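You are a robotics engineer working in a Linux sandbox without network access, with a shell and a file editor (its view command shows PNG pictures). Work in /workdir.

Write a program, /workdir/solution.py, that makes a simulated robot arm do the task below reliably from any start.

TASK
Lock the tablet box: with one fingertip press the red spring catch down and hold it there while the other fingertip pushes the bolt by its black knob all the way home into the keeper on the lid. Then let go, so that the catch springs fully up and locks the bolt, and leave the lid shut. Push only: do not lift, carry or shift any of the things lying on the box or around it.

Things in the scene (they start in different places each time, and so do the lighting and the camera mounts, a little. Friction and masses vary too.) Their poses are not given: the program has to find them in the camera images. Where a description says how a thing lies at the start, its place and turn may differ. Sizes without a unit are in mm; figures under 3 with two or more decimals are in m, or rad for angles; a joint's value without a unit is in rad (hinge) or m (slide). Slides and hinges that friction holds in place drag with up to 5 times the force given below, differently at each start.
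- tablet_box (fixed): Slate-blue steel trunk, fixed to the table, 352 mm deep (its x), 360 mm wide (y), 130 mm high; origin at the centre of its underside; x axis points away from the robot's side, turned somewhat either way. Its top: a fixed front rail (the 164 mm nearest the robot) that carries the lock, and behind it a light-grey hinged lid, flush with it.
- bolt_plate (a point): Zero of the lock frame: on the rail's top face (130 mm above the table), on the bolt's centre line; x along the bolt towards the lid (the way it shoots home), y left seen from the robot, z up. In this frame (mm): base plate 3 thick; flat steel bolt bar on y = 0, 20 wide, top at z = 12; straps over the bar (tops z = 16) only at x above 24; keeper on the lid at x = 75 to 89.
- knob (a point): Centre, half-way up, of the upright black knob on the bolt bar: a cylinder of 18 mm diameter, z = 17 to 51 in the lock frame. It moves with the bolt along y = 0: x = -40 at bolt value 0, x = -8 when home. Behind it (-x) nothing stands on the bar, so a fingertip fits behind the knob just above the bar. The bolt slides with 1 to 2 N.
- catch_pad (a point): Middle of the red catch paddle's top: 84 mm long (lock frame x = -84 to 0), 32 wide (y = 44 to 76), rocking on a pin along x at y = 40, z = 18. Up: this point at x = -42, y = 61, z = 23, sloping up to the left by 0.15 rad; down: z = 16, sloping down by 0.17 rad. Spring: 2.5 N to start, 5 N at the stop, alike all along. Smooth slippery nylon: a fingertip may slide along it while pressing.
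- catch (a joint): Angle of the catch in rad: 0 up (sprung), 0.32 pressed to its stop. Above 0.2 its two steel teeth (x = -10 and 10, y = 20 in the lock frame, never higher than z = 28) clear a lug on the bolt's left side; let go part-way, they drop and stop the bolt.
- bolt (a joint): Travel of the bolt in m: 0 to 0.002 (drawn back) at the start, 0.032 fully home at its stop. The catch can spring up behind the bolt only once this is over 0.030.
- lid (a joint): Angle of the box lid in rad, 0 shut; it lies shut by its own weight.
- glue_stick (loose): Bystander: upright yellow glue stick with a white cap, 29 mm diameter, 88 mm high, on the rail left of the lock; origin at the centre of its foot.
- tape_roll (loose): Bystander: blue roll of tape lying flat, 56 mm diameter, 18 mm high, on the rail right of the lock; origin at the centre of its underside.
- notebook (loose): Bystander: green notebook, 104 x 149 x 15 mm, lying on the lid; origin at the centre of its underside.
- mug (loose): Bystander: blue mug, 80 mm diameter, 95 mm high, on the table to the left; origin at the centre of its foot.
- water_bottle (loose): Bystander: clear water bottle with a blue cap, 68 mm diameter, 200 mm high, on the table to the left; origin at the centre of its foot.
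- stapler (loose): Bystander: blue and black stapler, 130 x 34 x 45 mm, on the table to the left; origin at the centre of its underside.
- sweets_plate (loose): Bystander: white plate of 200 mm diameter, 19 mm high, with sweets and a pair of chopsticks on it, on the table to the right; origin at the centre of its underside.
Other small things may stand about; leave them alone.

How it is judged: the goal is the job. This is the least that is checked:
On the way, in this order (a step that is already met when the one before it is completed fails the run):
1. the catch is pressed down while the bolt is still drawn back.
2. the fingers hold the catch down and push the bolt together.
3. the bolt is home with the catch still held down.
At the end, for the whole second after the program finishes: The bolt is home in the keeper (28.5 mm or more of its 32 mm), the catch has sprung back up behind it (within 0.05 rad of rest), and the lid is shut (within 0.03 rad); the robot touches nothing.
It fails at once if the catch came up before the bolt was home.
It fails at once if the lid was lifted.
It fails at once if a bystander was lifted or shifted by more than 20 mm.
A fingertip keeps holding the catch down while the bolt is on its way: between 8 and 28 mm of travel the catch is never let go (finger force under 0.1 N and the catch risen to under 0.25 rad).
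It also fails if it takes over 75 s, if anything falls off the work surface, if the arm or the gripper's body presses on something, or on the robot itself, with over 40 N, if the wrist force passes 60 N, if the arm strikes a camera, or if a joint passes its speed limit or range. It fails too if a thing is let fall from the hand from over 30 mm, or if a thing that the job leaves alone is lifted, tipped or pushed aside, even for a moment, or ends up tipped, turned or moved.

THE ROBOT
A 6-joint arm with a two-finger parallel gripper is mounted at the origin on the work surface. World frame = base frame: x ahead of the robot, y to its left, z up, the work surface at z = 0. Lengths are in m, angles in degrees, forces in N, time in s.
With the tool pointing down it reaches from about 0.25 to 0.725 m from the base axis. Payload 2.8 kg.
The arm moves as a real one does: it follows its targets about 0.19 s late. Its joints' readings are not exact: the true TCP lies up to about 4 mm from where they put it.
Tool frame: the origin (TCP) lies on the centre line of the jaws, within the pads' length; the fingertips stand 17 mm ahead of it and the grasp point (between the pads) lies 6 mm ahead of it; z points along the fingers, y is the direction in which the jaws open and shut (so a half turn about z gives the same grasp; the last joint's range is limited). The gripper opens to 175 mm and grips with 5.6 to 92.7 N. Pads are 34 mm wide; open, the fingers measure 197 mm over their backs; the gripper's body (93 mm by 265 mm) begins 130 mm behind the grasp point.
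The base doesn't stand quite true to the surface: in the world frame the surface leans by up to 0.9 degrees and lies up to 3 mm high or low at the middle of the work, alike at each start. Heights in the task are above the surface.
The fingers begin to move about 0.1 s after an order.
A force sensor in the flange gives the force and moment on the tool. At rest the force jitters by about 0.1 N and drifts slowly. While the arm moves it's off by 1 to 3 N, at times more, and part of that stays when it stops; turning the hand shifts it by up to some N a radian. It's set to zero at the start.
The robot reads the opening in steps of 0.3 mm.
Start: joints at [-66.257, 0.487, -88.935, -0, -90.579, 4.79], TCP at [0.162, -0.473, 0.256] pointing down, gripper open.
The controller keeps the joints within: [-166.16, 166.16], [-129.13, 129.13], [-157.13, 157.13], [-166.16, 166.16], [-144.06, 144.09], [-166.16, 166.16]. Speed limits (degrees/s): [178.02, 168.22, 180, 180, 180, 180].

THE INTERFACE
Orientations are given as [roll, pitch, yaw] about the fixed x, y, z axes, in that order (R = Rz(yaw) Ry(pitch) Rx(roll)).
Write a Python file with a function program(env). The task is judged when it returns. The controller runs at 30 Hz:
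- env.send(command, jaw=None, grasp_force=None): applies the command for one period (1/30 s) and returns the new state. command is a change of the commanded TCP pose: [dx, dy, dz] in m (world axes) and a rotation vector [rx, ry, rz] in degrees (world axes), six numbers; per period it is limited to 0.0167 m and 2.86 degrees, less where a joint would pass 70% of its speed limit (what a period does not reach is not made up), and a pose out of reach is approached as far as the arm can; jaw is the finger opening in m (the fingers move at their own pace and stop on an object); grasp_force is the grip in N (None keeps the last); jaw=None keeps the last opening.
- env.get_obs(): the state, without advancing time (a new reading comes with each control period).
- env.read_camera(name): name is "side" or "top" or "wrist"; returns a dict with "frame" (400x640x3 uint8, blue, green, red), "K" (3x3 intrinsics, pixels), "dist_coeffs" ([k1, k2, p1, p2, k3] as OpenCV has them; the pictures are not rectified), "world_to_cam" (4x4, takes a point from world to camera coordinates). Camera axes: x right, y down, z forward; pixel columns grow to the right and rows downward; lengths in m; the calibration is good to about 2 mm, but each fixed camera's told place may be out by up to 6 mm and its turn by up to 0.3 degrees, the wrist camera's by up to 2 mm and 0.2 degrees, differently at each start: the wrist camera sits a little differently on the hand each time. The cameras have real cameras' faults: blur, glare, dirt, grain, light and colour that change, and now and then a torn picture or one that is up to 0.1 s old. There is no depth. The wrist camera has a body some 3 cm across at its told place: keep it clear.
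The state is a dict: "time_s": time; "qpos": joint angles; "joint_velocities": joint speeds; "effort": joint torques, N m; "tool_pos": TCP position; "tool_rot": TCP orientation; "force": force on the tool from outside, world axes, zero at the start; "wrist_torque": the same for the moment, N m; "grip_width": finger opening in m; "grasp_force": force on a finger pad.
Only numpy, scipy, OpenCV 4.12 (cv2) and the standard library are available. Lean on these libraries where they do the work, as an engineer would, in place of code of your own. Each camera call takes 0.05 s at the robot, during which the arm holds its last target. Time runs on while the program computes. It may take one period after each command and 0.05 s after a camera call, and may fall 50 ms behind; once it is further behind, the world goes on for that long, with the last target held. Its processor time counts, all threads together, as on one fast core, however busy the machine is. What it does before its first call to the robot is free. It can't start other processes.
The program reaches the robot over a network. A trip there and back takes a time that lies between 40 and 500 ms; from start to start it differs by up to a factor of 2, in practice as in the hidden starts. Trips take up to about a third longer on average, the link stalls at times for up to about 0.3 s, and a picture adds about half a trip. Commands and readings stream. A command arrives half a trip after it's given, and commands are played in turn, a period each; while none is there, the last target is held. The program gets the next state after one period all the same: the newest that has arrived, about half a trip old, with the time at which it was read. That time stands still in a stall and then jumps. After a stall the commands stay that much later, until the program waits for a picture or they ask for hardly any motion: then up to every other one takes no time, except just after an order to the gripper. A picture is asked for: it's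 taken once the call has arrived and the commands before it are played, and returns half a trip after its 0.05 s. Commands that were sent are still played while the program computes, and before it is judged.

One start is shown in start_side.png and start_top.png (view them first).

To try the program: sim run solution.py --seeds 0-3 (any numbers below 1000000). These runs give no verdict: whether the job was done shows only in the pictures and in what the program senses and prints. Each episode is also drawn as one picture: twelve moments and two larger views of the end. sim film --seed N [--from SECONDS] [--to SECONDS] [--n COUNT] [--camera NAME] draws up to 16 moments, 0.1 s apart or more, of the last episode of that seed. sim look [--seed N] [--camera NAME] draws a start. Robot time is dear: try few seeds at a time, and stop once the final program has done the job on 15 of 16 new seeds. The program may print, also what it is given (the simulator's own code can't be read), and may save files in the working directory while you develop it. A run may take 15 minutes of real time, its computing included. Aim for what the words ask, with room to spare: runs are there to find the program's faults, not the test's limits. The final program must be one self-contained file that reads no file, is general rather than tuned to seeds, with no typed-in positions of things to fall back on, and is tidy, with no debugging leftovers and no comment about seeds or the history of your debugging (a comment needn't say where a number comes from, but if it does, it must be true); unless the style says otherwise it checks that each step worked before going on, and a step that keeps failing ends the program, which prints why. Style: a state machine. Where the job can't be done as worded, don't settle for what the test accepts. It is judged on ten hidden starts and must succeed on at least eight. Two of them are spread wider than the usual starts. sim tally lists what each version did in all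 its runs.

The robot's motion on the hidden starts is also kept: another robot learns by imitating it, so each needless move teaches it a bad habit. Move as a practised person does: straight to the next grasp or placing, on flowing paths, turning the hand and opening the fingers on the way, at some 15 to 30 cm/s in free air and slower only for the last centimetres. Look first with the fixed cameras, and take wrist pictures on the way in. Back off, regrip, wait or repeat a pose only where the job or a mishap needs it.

View /workdir/start_side.png

View /workdir/start_top.png

```bash
cd /workdir; ls -la; sim --help; sim run --help; sim look --help; sim film --help; nproc; python3 -c "import cv2,scipy,numpy;print(cv2.__version__,scipy.__version__,numpy.__version__)"
```

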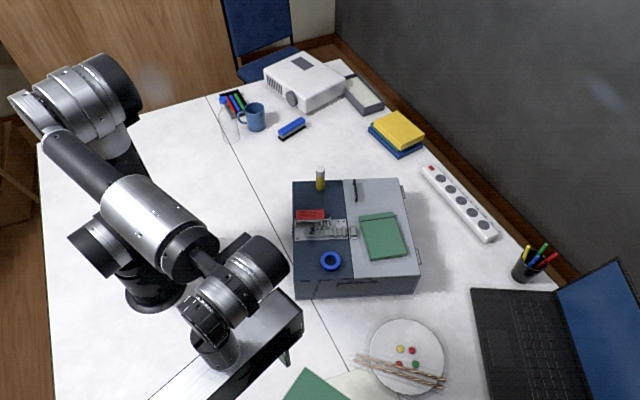

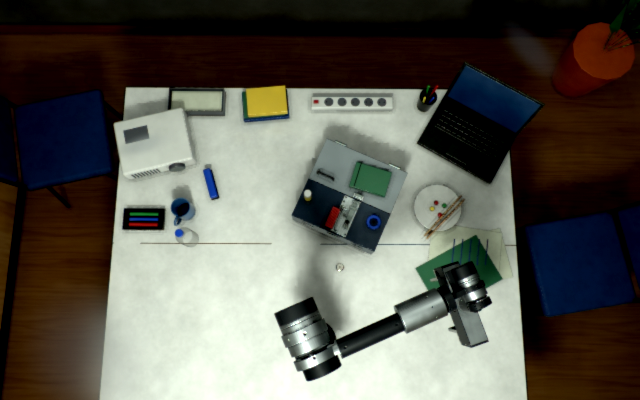

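```text
total 628
drwxr-xr-x  3 agent agent   4096 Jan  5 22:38 .
drwxr-xr-x 23 root  root    4096 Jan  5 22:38 ..
drwxr-xr-x  2 agent agent   4096 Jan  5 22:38 pics
-rw-r--r--  1 agent agent 370464 Jan  1  1970 start_side.png
-rw-r--r--  1 agent agent 255221 Jan  1  1970 start_top.png
usage: sim [-h] {run,look,film,tally} ...

positional arguments:
  {run,look,film,tally}

options:
  -h, --help            show this help message and exit
usage: sim run [-h] [--seeds SEEDS] [--film] program

positional arguments:
  program

options:
  -h, --help     show this help message and exit
  --seeds SEEDS
  --film
usage: sim look [-h] [--seed SEED] [--camera CAMERA]

options:
  -h, --help       show this help message and exit
  --seed SEED
  --camera CAMERA
usage: sim film [-h] [--seed SEED] [--from START] [--to STOP] [--n N]
                [--camera CAMERA]

options:
  -h, --help       show this help message and exit
  --seed SEED
  --from START
  --to STOP
  --n N
  --camera CAMERA
4
4.12.0 1.16.1 2.3.5
```

```bash
cd /workdir; sim look --seed 0 --camera wrist; sim look --seed 1; sim look --seed 2 --camera top; ls pics; sim tally
```

```text
picture: /workdir/pics/look_1.png
picture: /workdir/pics/look_2.png
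picture: /workdir/pics/look_3.png
look_1.png
look_2.png
look_3.png
no runs yet
```

View /workdir/pics/look_1.png

View /workdir/pics/look_2.png

View /workdir/pics/look_3.png

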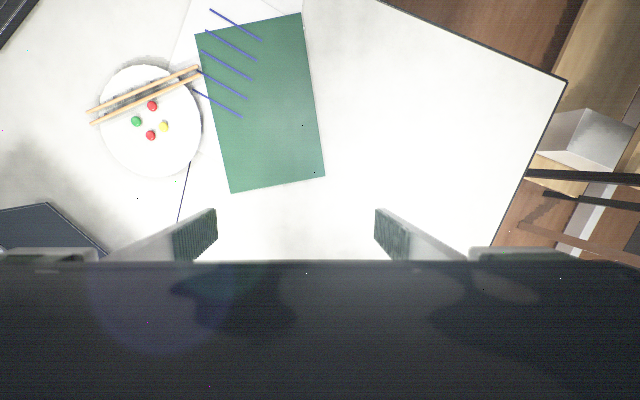

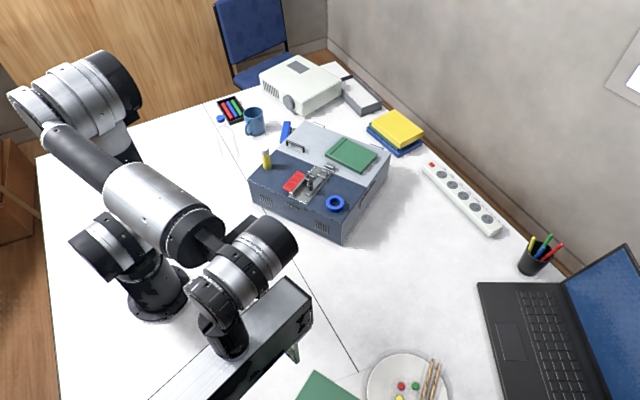

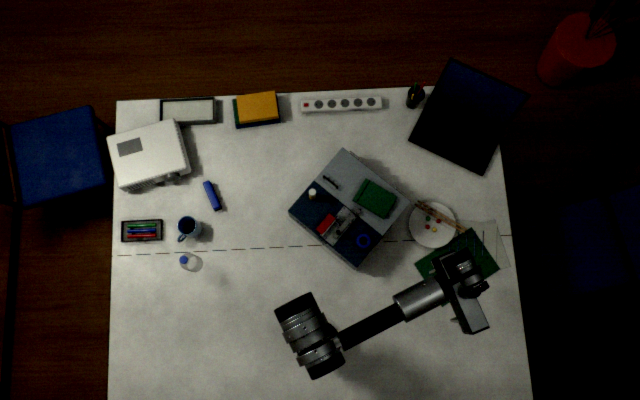

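```bash
cd /workdir; mkdir -p data; cat > grab.py <<'E'
import numpy as np, pickle, os, time
def program(env):
    o=env.get_obs()
    d={n:env.read_camera(n) for n in ("top","side","wrist")}
    d['obs']=o
    o2=env.get_obs()
    name="data/g_%d.pkl"%(time.time_ns())
    pickle.dump(d,open("/workdir/"+name,"wb"))
    np.set_printoptions(precision=4,suppress=True)
    print(name,o['time_s'],o2['time_s'])
E
sim run grab.py --seeds 0-11; ls data
```

```text
seed 0: ran (2.66 s)
  peaks (forces smoothed over 0.04 s; joint_speed as a share of its limit): {'wrist_N': 0.03, 'joint_speed': 0.0}
  printed:
    data/g_1799214401941786405.pkl 0.0 1.2167
seed 1: ran (2.6 s)
  peaks (forces smoothed over 0.04 s; joint_speed as a share of its limit): {'wrist_N': 0.03, 'joint_speed': 0.0}
  printed:
    data/g_1799214401900874925.pkl 0.0 1.1917
seed 2: ran (2.29 s)
  peaks (forces smoothed over 0.04 s; joint_speed as a share of its limit): {'wrist_N': 0.03, 'joint_speed': 0.0}
  printed:
    data/g_1799214401806180248.pkl 0.0 0.8917
seed 3: ran (2.23 s)
  peaks (forces smoothed over 0.04 s; joint_speed as a share of its limit): {'wrist_N': 0.03, 'joint_speed': 0.0}
  printed:
    data/g_1799214402347820935.pkl 0.0 0.8417
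seed 4: ran (2.38 s)
  peaks (forces smoothed over 0.04 s; joint_speed as a share of its limit): {'wrist_N': 0.03, 'joint_speed': 0.0}
  printed:
    data/g_1799214406296295379.pkl 0.0 0.975
seed 5: ran (2.48 s)
  peaks (forces smoothed over 0.04 s; joint_speed as a share of its limit): {'wrist_N': 0.03, 'joint_speed': 0.0}
  printed:
    data/g_1799214406683592746.pkl 0.0 1.0833
seed 6: ran (2.73 s)
  peaks (forces smoothed over 0.04 s; joint_speed as a share of its limit): {'wrist_N': 0.03, 'joint_speed': 0.0}
  printed:
    data/g_1799214406633193260.pkl 0.0 1.2917
seed 7: ran (2.76 s)
  peaks (forces smoothed over 0.04 s; joint_speed as a share of its limit): {'wrist_N': 0.03, 'joint_speed': 0.0}
  printed:
    data/g_1799214408108296035.pkl 0.0 1.275
seed 8: ran (2.8 s)
  peaks (forces smoothed over 0.04 s; joint_speed as a share of its limit): {'wrist_N': 0.03, 'joint_speed': 0.0}
  printed:
    data/g_1799214411754770143.pkl 0.0 1.3667
seed 9: ran (2.63 s)
  peaks (forces smoothed over 0.04 s; joint_speed as a share of its limit): {'wrist_N': 0.03, 'joint_speed': 0.0}
  printed:
    data/g_1799214411940237156.pkl 0.0 1.1667
seed 10: ran (2.61 s)
  peaks (forces smoothed over 0.04 s; joint_speed as a share of its limit): {'wrist_N': 0.03, 'joint_speed': 0.0}
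  printed:
    data/g_1799214411650777799.pkl 0.0 1.1833
seed 11: ran (2.29 s)
  peaks (forces smoothed over 0.04 s; joint_speed as a share of its limit): {'wrist_N': 0.03, 'joint_speed': 0.0}
  printed:
    data/g_1799214413162518850.pkl 0.0 0.8833
12 run
g_1799214401806180248.pkl
g_1799214401900874925.pkl
g_1799214401941786405.pkl
g_1799214402347820935.pkl
g_1799214406296295379.pkl
g_1799214406633193260.pkl
g_1799214406683592746.pkl
g_1799214408108296035.pkl
g_1799214411650777799.pkl
g_1799214411754770143.pkl
g_1799214411940237156.pkl
g_1799214413162518850.pkl
```

```bash
cd /workdir; cat > a1.py <<'E'
import pickle,glob,numpy as np,cv2
from scipy.spatial.transform import Rotation as R
np.set_printoptions(precision=4,suppress=True)
fs=sorted(glob.glob('data/g_*.pkl'))
T=[];S=[]
for i,f in enumerate(fs):
    d=pickle.load(open(f,'rb'));o=d['obs']
    if i<2:
        print(o)
        for n in ('top','side','wrist'):
            print(n,d[n].keys(),d[n]['K'],d[n]['dist_coeffs'],np.linalg.inv(d[n]['world_to_cam']),sep='\n')
    M=np.eye(4);M[:3,:3]=R.from_euler('xyz',o['tool_rot'],degrees=True).as_matrix();M[:3,3]=o['tool_pos']
    C=np.linalg.inv(M)@np.linalg.inv(d['wrist']['world_to_cam'])
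    print(C[:3,3],R.from_matrix(C[:3,:3]).as_euler('xyz',degrees=True))
    T.append(cv2.resize(d['top']['frame'][110:290,220:460],None,fx=2,fy=2,interpolation=cv2.INTER_CUBIC))
    S.append(cv2.resize(d['side']['frame'][110:330,220:460],None,fx=2,fy=2,interpolation=cv2.INTER_CUBIC))
for n,L in(('T',T),('S',S)):
    cv2.imwrite(f'pics/{n}.png',np.vstack([np.hstack(L[i:i+4]) for i in (0,4,8)]))
E
python3 a1.py; ls -la data/12*
```

View /workdir/pics/T.png

View /workdir/pics/S.png

```text
{'time_s': 0.0, 'qpos': array([-66.2564,   0.5116, -88.9803,   0.0068, -90.5789,   4.7901]), 'joint_velocities': array([-0.0294, -0.0387,  0.0752,  0.0345,  0.0669, -0.0698]), 'effort': array([ -0.2861, -26.0276,  25.6466,  -1.6335,  -0.0103,  -0.0089]), 'tool_pos': array([ 0.1623, -0.4726,  0.2549]), 'tool_rot': array([-179.9992,    0.0711,  -71.0464]), 'force': array([0., 0., 0.]), 'wrist_torque': array([-0.0002,  0.0019,  0.0015]), 'grasp_force': 0.0, 'grip_width': 0.1749}
top
dict_keys(['frame', 'K', 'dist_coeffs', 'world_to_cam'])
[[509.0778   0.     317.7111]
 [  0.     508.9333 201.6556]
 [  0.       0.       1.    ]]
[0. 0. 0. 0. 0.]
[[-0.056  -0.9744  0.2178  0.1151]
 [-0.9984  0.0554 -0.0088 -0.0139]
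 [-0.0035 -0.2179 -0.976   2.1479]
 [ 0.      0.      0.      1.    ]]
side
dict_keys(['frame', 'K', 'dist_coeffs', 'world_to_cam'])
[[390.29   0.   325.39]
 [  0.   389.74 200.27]
 [  0.     0.     1.  ]]
[-0.0514  0.0587 -0.0005  0.0008 -0.0193]
[[ 0.8712 -0.3739  0.3181  0.1844]
 [-0.4907 -0.6816  0.5428 -0.7116]
 [ 0.0139 -0.629  -0.7773  1.0826]
 [ 0.      0.      0.      1.    ]]
wrist
dict_keys(['frame', 'K', 'dist_coeffs', 'world_to_cam'])
[[223.3      0.     305.7667]
 [  0.     239.4667 202.3667]
 [  0.       0.       1.    ]]
[0. 0. 0. 0. 0.]
[[-0.9456 -0.3197 -0.0603  0.1727]
 [-0.3253  0.9289  0.1771 -0.5395]
 [-0.0006  0.1871 -0.9823  0.4803]
 [ 0.      0.      0.      1.    ]]
[ 0.0664  0.0119 -0.2255] [-10.7142  -0.0322  89.9672]
{'time_s': 0.0, 'qpos': array([-66.2565,   0.5116, -88.9804,   0.0067, -90.5788,   4.79  ]), 'joint_velocities': array([-0.0165,  0.026 , -0.0792, -0.0072,  0.1171,  0.0968]), 'effort': array([ -0.2835, -26.0168,  25.6531,  -1.6314,   0.0022,   0.0114]), 'tool_pos': array([ 0.1623, -0.4726,  0.2549]), 'tool_rot': array([-179.9993,    0.0711,  -71.0465]), 'force': array([0., 0., 0.]), 'wrist_torque': array([0.0134, 0.0089, 0.0051]), 'grasp_force': 0.0, 'grip_width': 0.1749}
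top
dict_keys(['frame', 'K', 'dist_coeffs', 'world_to_cam'])
[[509.0778   0.     317.7111]
 [  0.     508.9333 201.6556]
 [  0.       0.       1.    ]]
[0. 0. 0. 0. 0.]
[[-0.0317 -0.9754  0.2181  0.1039]
 [-0.9994  0.0341  0.0069 -0.0303]
 [-0.0141 -0.2178 -0.9759  2.1409]
 [ 0.      0.      0.      1.    ]]
side
dict_keys(['frame', 'K', 'dist_coeffs', 'world_to_cam'])
[[390.29   0.   325.39]
 [  0.   389.74 200.27]
 [  0.     0.     1.  ]]
[-0.0514  0.0587 -0.0005  0.0008 -0.0193]
[[ 0.8731 -0.3808  0.3044  0.1876]
 [-0.4874 -0.667   0.5635 -0.7146]
 [-0.0115 -0.6404 -0.768   1.0604]
 [ 0.      0.      0.      1.    ]]
wrist
dict_keys(['frame', 'K', 'dist_coeffs', 'world_to_cam'])
[[223.3      0.     305.7667]
 [  0.     239.4667 202.3667]
 [  0.       0.       1.    ]]
[0. 0. 0. 0. 0.]
[[-0.9456 -0.3197 -0.0603  0.1727]
 [-0.3253  0.9289  0.1771 -0.5395]
 [-0.0006  0.1871 -0.9823  0.4803]
 [ 0.      0.      0.      1.    ]]
[ 0.0664  0.0119 -0.2255] [-10.7143  -0.0323  89.9671]
[ 0.0664  0.0119 -0.2255] [-10.7145  -0.0321  89.9674]
[ 0.0664  0.0119 -0.2255] [-10.7144  -0.0322  89.9673]
[ 0.0664  0.0119 -0.2255] [-10.7143  -0.032   89.9672]
[ 0.0664  0.0119 -0.2255] [-10.7142  -0.0322  89.9669]
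[ 0.0664  0.0119 -0.2255] [-10.7145  -0.0324  89.9675]
[ 0.0664  0.0119 -0.2255] [-10.7142  -0.0324  89.9672]
[ 0.0664  0.0119 -0.2255] [-10.7142  -0.0321  89.9673]
[ 0.0664  0.0119 -0.2255] [-10.7142  -0.0321  89.967 ]
[ 0.0664  0.0119 -0.2255] [-10.7145  -0.0319  89.9673]
[ 0.0664  0.0119 -0.2255] [-10.7142  -0.0325  89.9672]
ls: cannot access 'data/12*': No such file or directory
```

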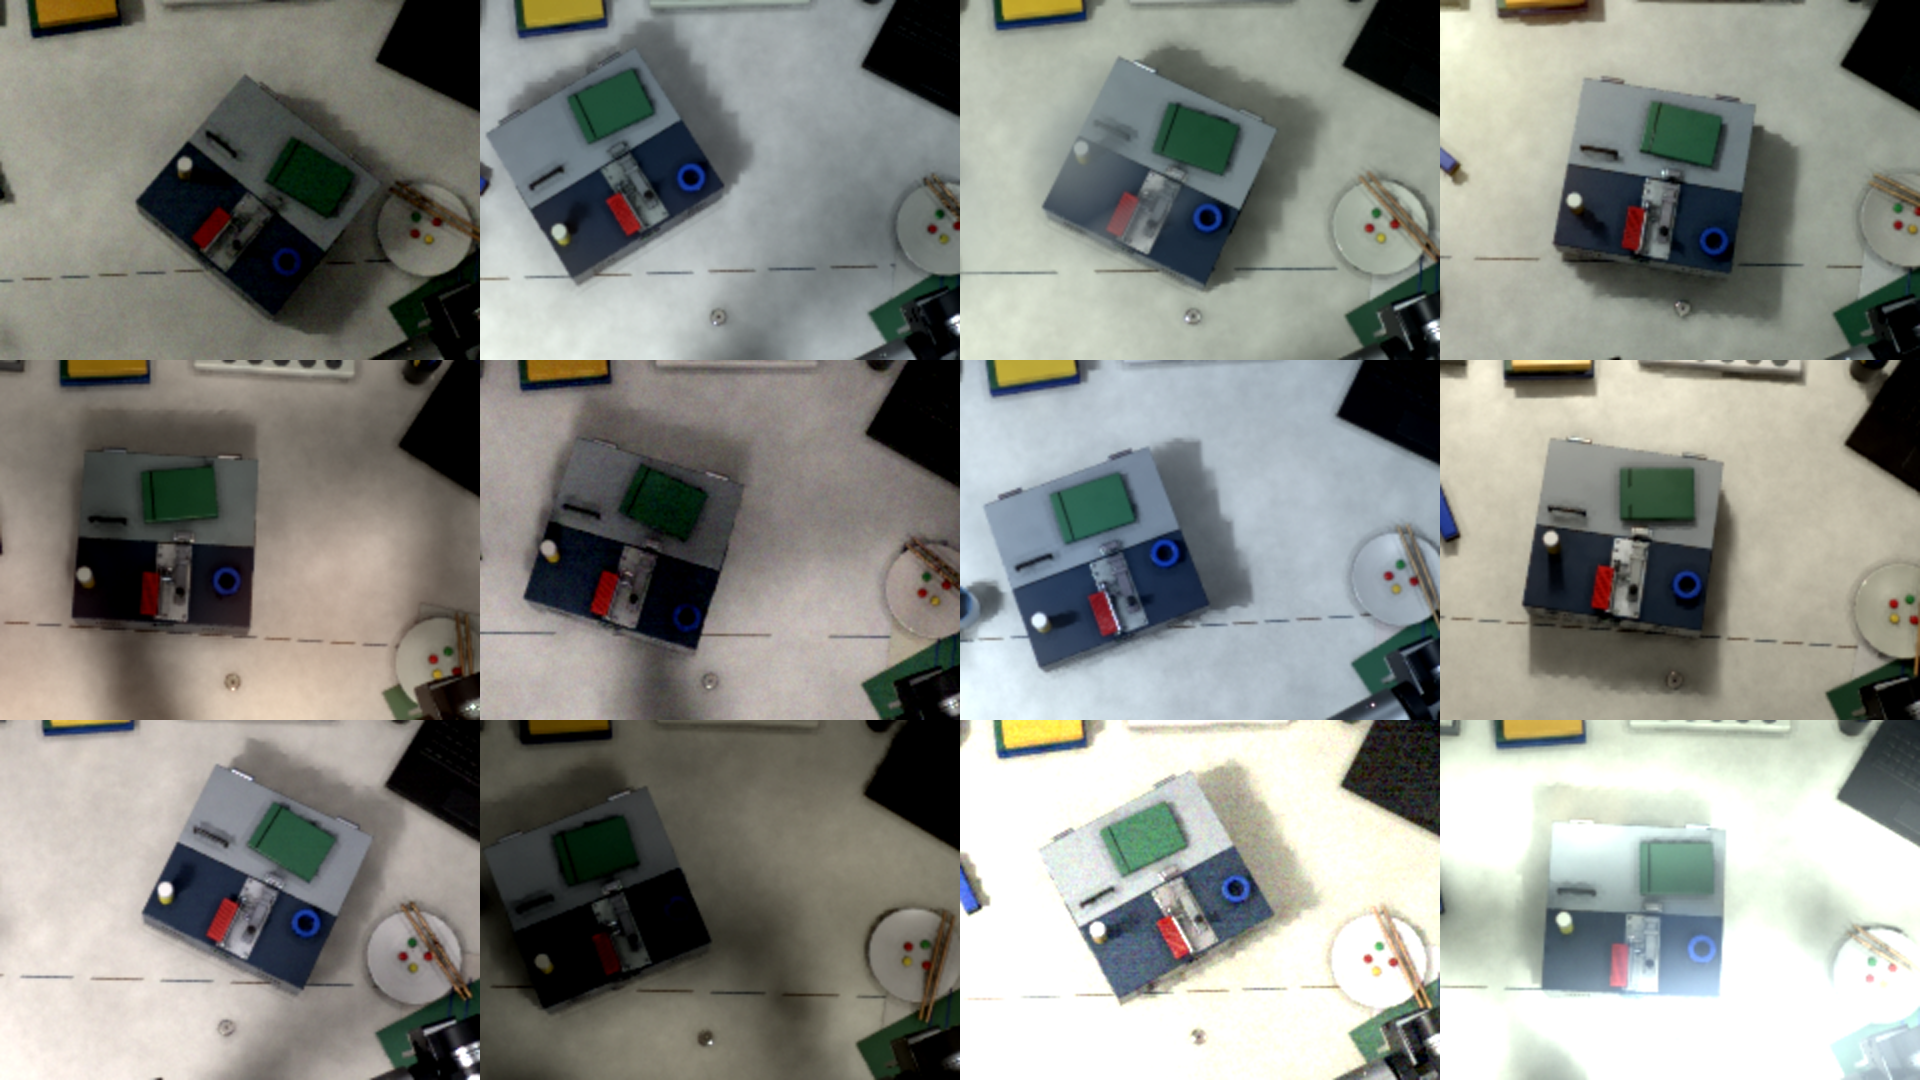

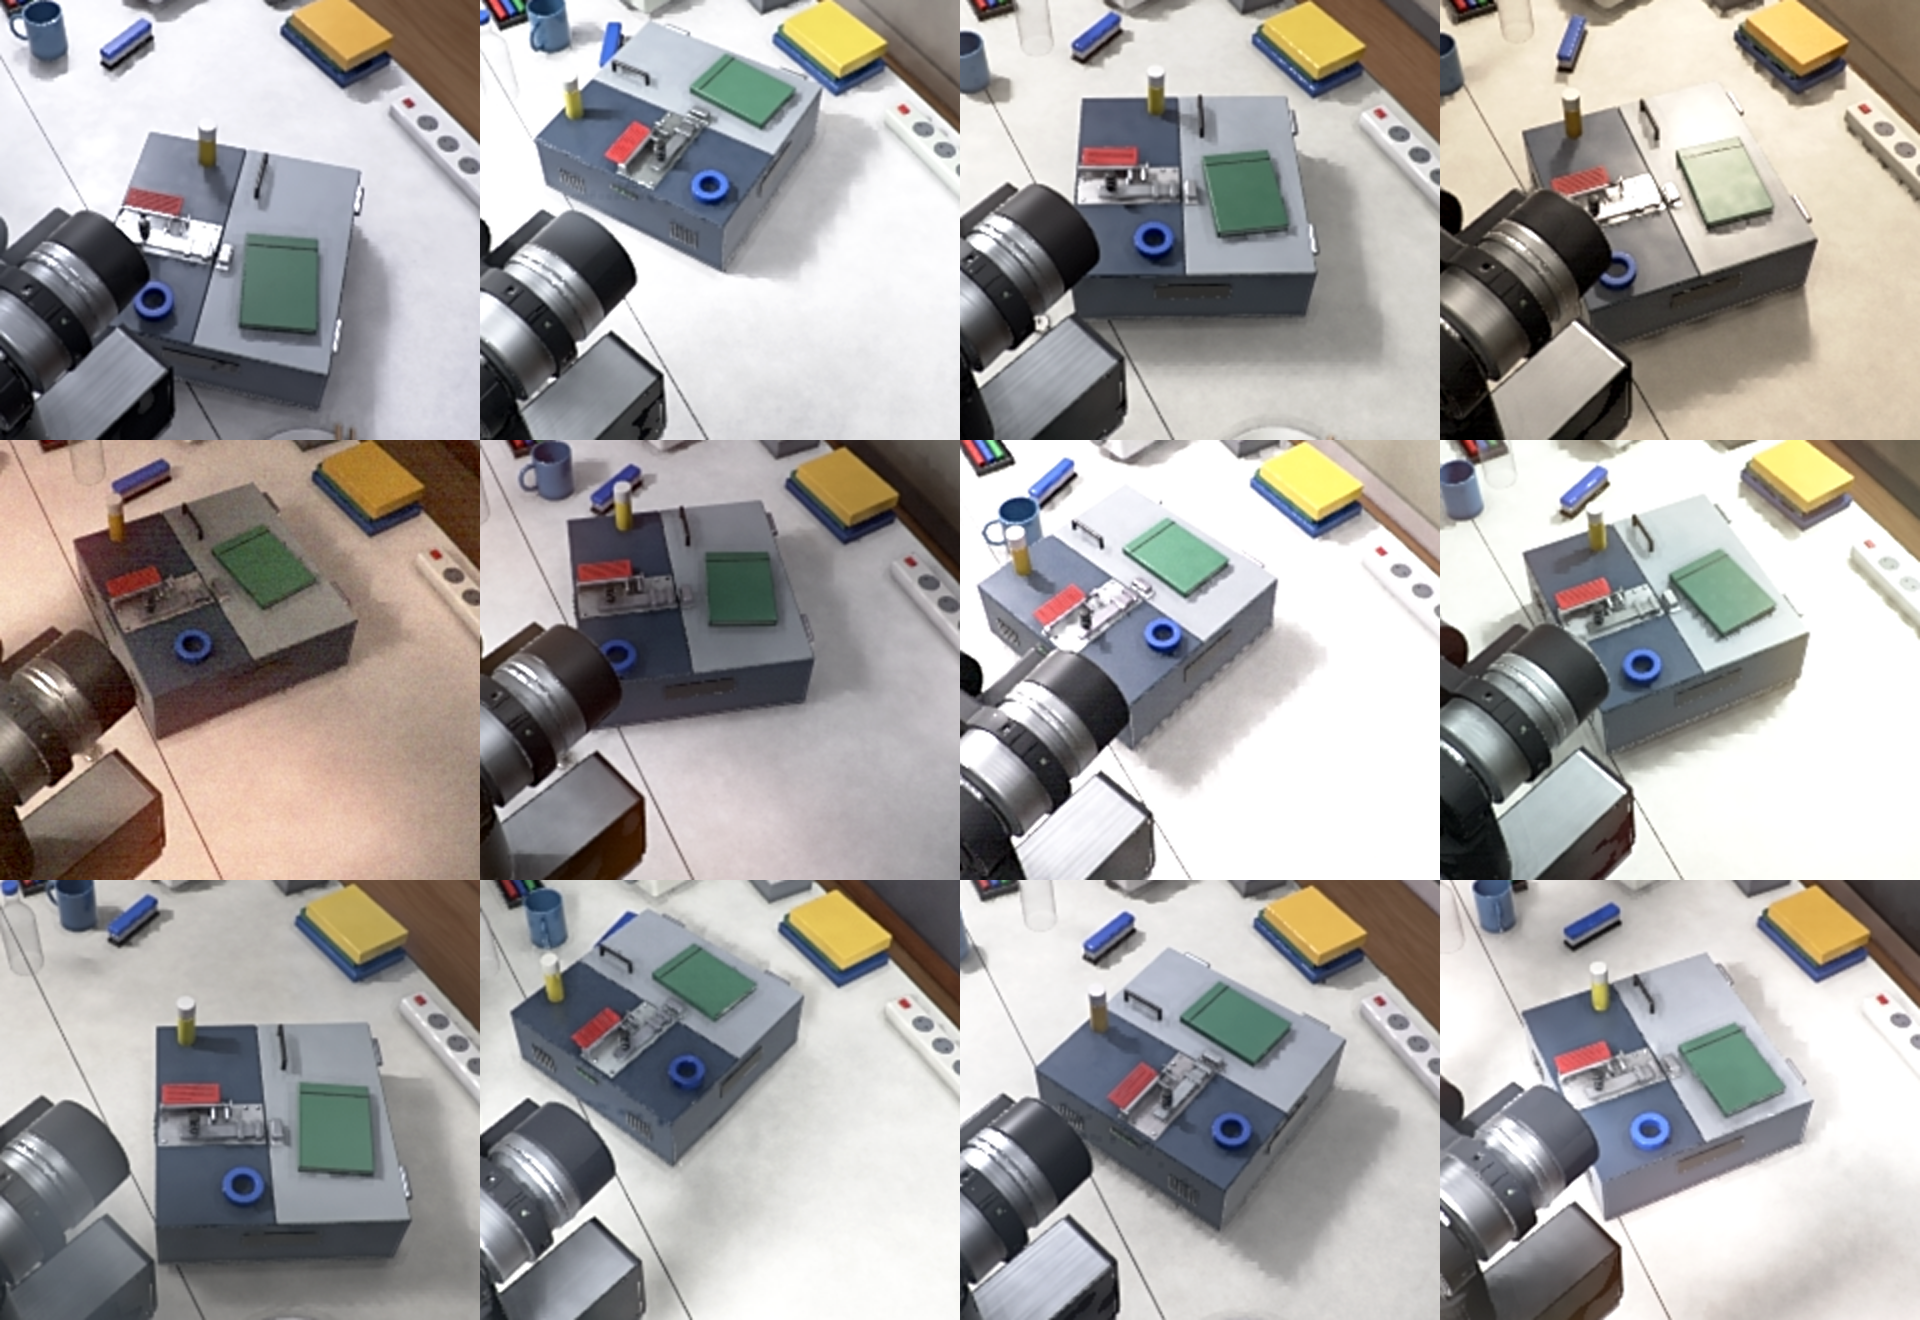

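```bash
cd /workdir; cat > v0.py <<'E'
import numpy as np,cv2
def project(cam,P):
    T=cam['world_to_cam'];Q=P@T[:3,:3].T+T[:3,3]
    x,y=Q[...,0]/Q[...,2],Q[...,1]/Q[...,2]
    k1,k2,p1,p2,k3=cam['dist_coeffs'];r=x*x+y*y;g=1+r*(k1+r*(k2+r*k3))
    K=cam['K']
    return np.stack([K[0,0]*(x*g+2*p1*x*y+p2*(r+2*x*x))+K[0,2],K[1,1]*(y*g+p1*(r+2*y*y)+2*p2*x*y)+K[1,2]],-1)
def Rz(a): c,s=np.cos(a),np.sin(a);return np.array([[c,-s,0],[s,c,0],[0,0,1]])
def rect(cam,org,yaw,xs,ys,z=0):
    X,Y=np.meshgrid(xs,ys,indexing='ij');P=np.stack([X,Y,X*0+z],-1)@Rz(yaw).T+org
    uv=project(cam,P).astype(np.float32)
    return cv2.remap(cam['frame'],uv,None,cv2.INTER_CUBIC),P
def coarse(cam):
    im,P=rect(cam,np.zeros(3),0,np.arange(.25,.8,.002),np.arange(-.35,.35,.002),.153)
    f=cv2.GaussianBlur(im.astype(np.float32),(0,0),1.5)
    red=(f[...,2]-np.maximum(f[...,0],f[...,1]))/(f[...,2]+20)
    best=None
    for th in (.2,.3,.4,.5):
        n,l,st,_=cv2.connectedComponentsWithStats((red>th).astype(np.uint8))
        for i in range(1,n):
            if not 250<st[i,4]<1400: continue
            p=P[l==i][:,:2];w,v=np.linalg.eigh(np.cov(p.T));s=np.sqrt(12*w)
            e=abs(s[0]-.032)+abs(s[1]-.084)
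            if best is None or e<best[0]: best=(e,p.mean(0),np.arctan(v[1,1]/v[0,1]))
    e,c,a=best
    return np.r_[c,.153]-Rz(a)@[-.042,.061,.023],a,e
E
cat > a2.py <<'E'
import pickle,glob
from v0 import *
np.set_printoptions(precision=4,suppress=True)
L=[]
for f in sorted(glob.glob('data/g_*.pkl')):
    d=pickle.load(open(f,'rb'))
    o,a,e=coarse(d['top']);o2,a2,e2=coarse(d['side'])
    print(o,round(np.degrees(a),1),round(e,4),o2-o,round(np.degrees(a2-a),1),round(e2,4))
    L.append(rect(d['top'],o,a,np.arange(.3,-.14,-.001),np.arange(.24,-.24,-.001))[0])
cv2.imwrite('pics/T.png',np.vstack([np.hstack(L[i:i+4]) for i in (0,4,8)]))
E
python3 a2.py
```

View /workdir/pics/T.png

```text
[ 0.4602 -0.1296  0.13  ] -42.9 0.0051 [0.0003 0.0011 0.    ] -0.0 0.004
[0.558  0.0587 0.13  ] 29.5 0.0021 [ 0.009  -0.0171  0.    ] 2.1 0.0023
[ 0.5115 -0.0393  0.13  ] -25.4 0.0041 [-0.0127 -0.0061  0.    ] -1.4 0.0044
[ 0.4816 -0.0717  0.13  ] -7.6 0.0023 [-0.0043 -0.0019  0.    ] -3.6 0.0051
[0.4945 0.016  0.13  ] 0.5 0.0067 [-0.0055 -0.01    0.    ] -0.9 0.005
[0.4861 0.0356 0.13  ] -16.0 0.0063 [0.0051 0.0049 0.    ] 0.0 0.0022
[0.4716 0.038  0.13  ] 16.3 0.0009 [0.0012 0.0022 0.    ] 1.8 0.0036
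[ 0.5022 -0.0122  0.13  ] -3.9 0.0037 [-0.0051  0.0016  0.    ] 0.9 0.0035
[ 0.5177 -0.1565  0.13  ] -25.1 0.0024 [-0.0045  0.0011  0.    ] 1.0 0.0034
[0.5133 0.0537 0.13  ] 23.6 0.0007 [ 0.0003 -0.0023  0.    ] 0.7 0.0024
[ 0.5612 -0.0927  0.13  ] 25.8 0.0042 [-0.0109  0.0007  0.    ] 2.5 0.001
[ 0.465  -0.0427  0.13  ] -1.4 0.0116 [ 0.0103 -0.0007  0.    ] -0.0 0.0031
```

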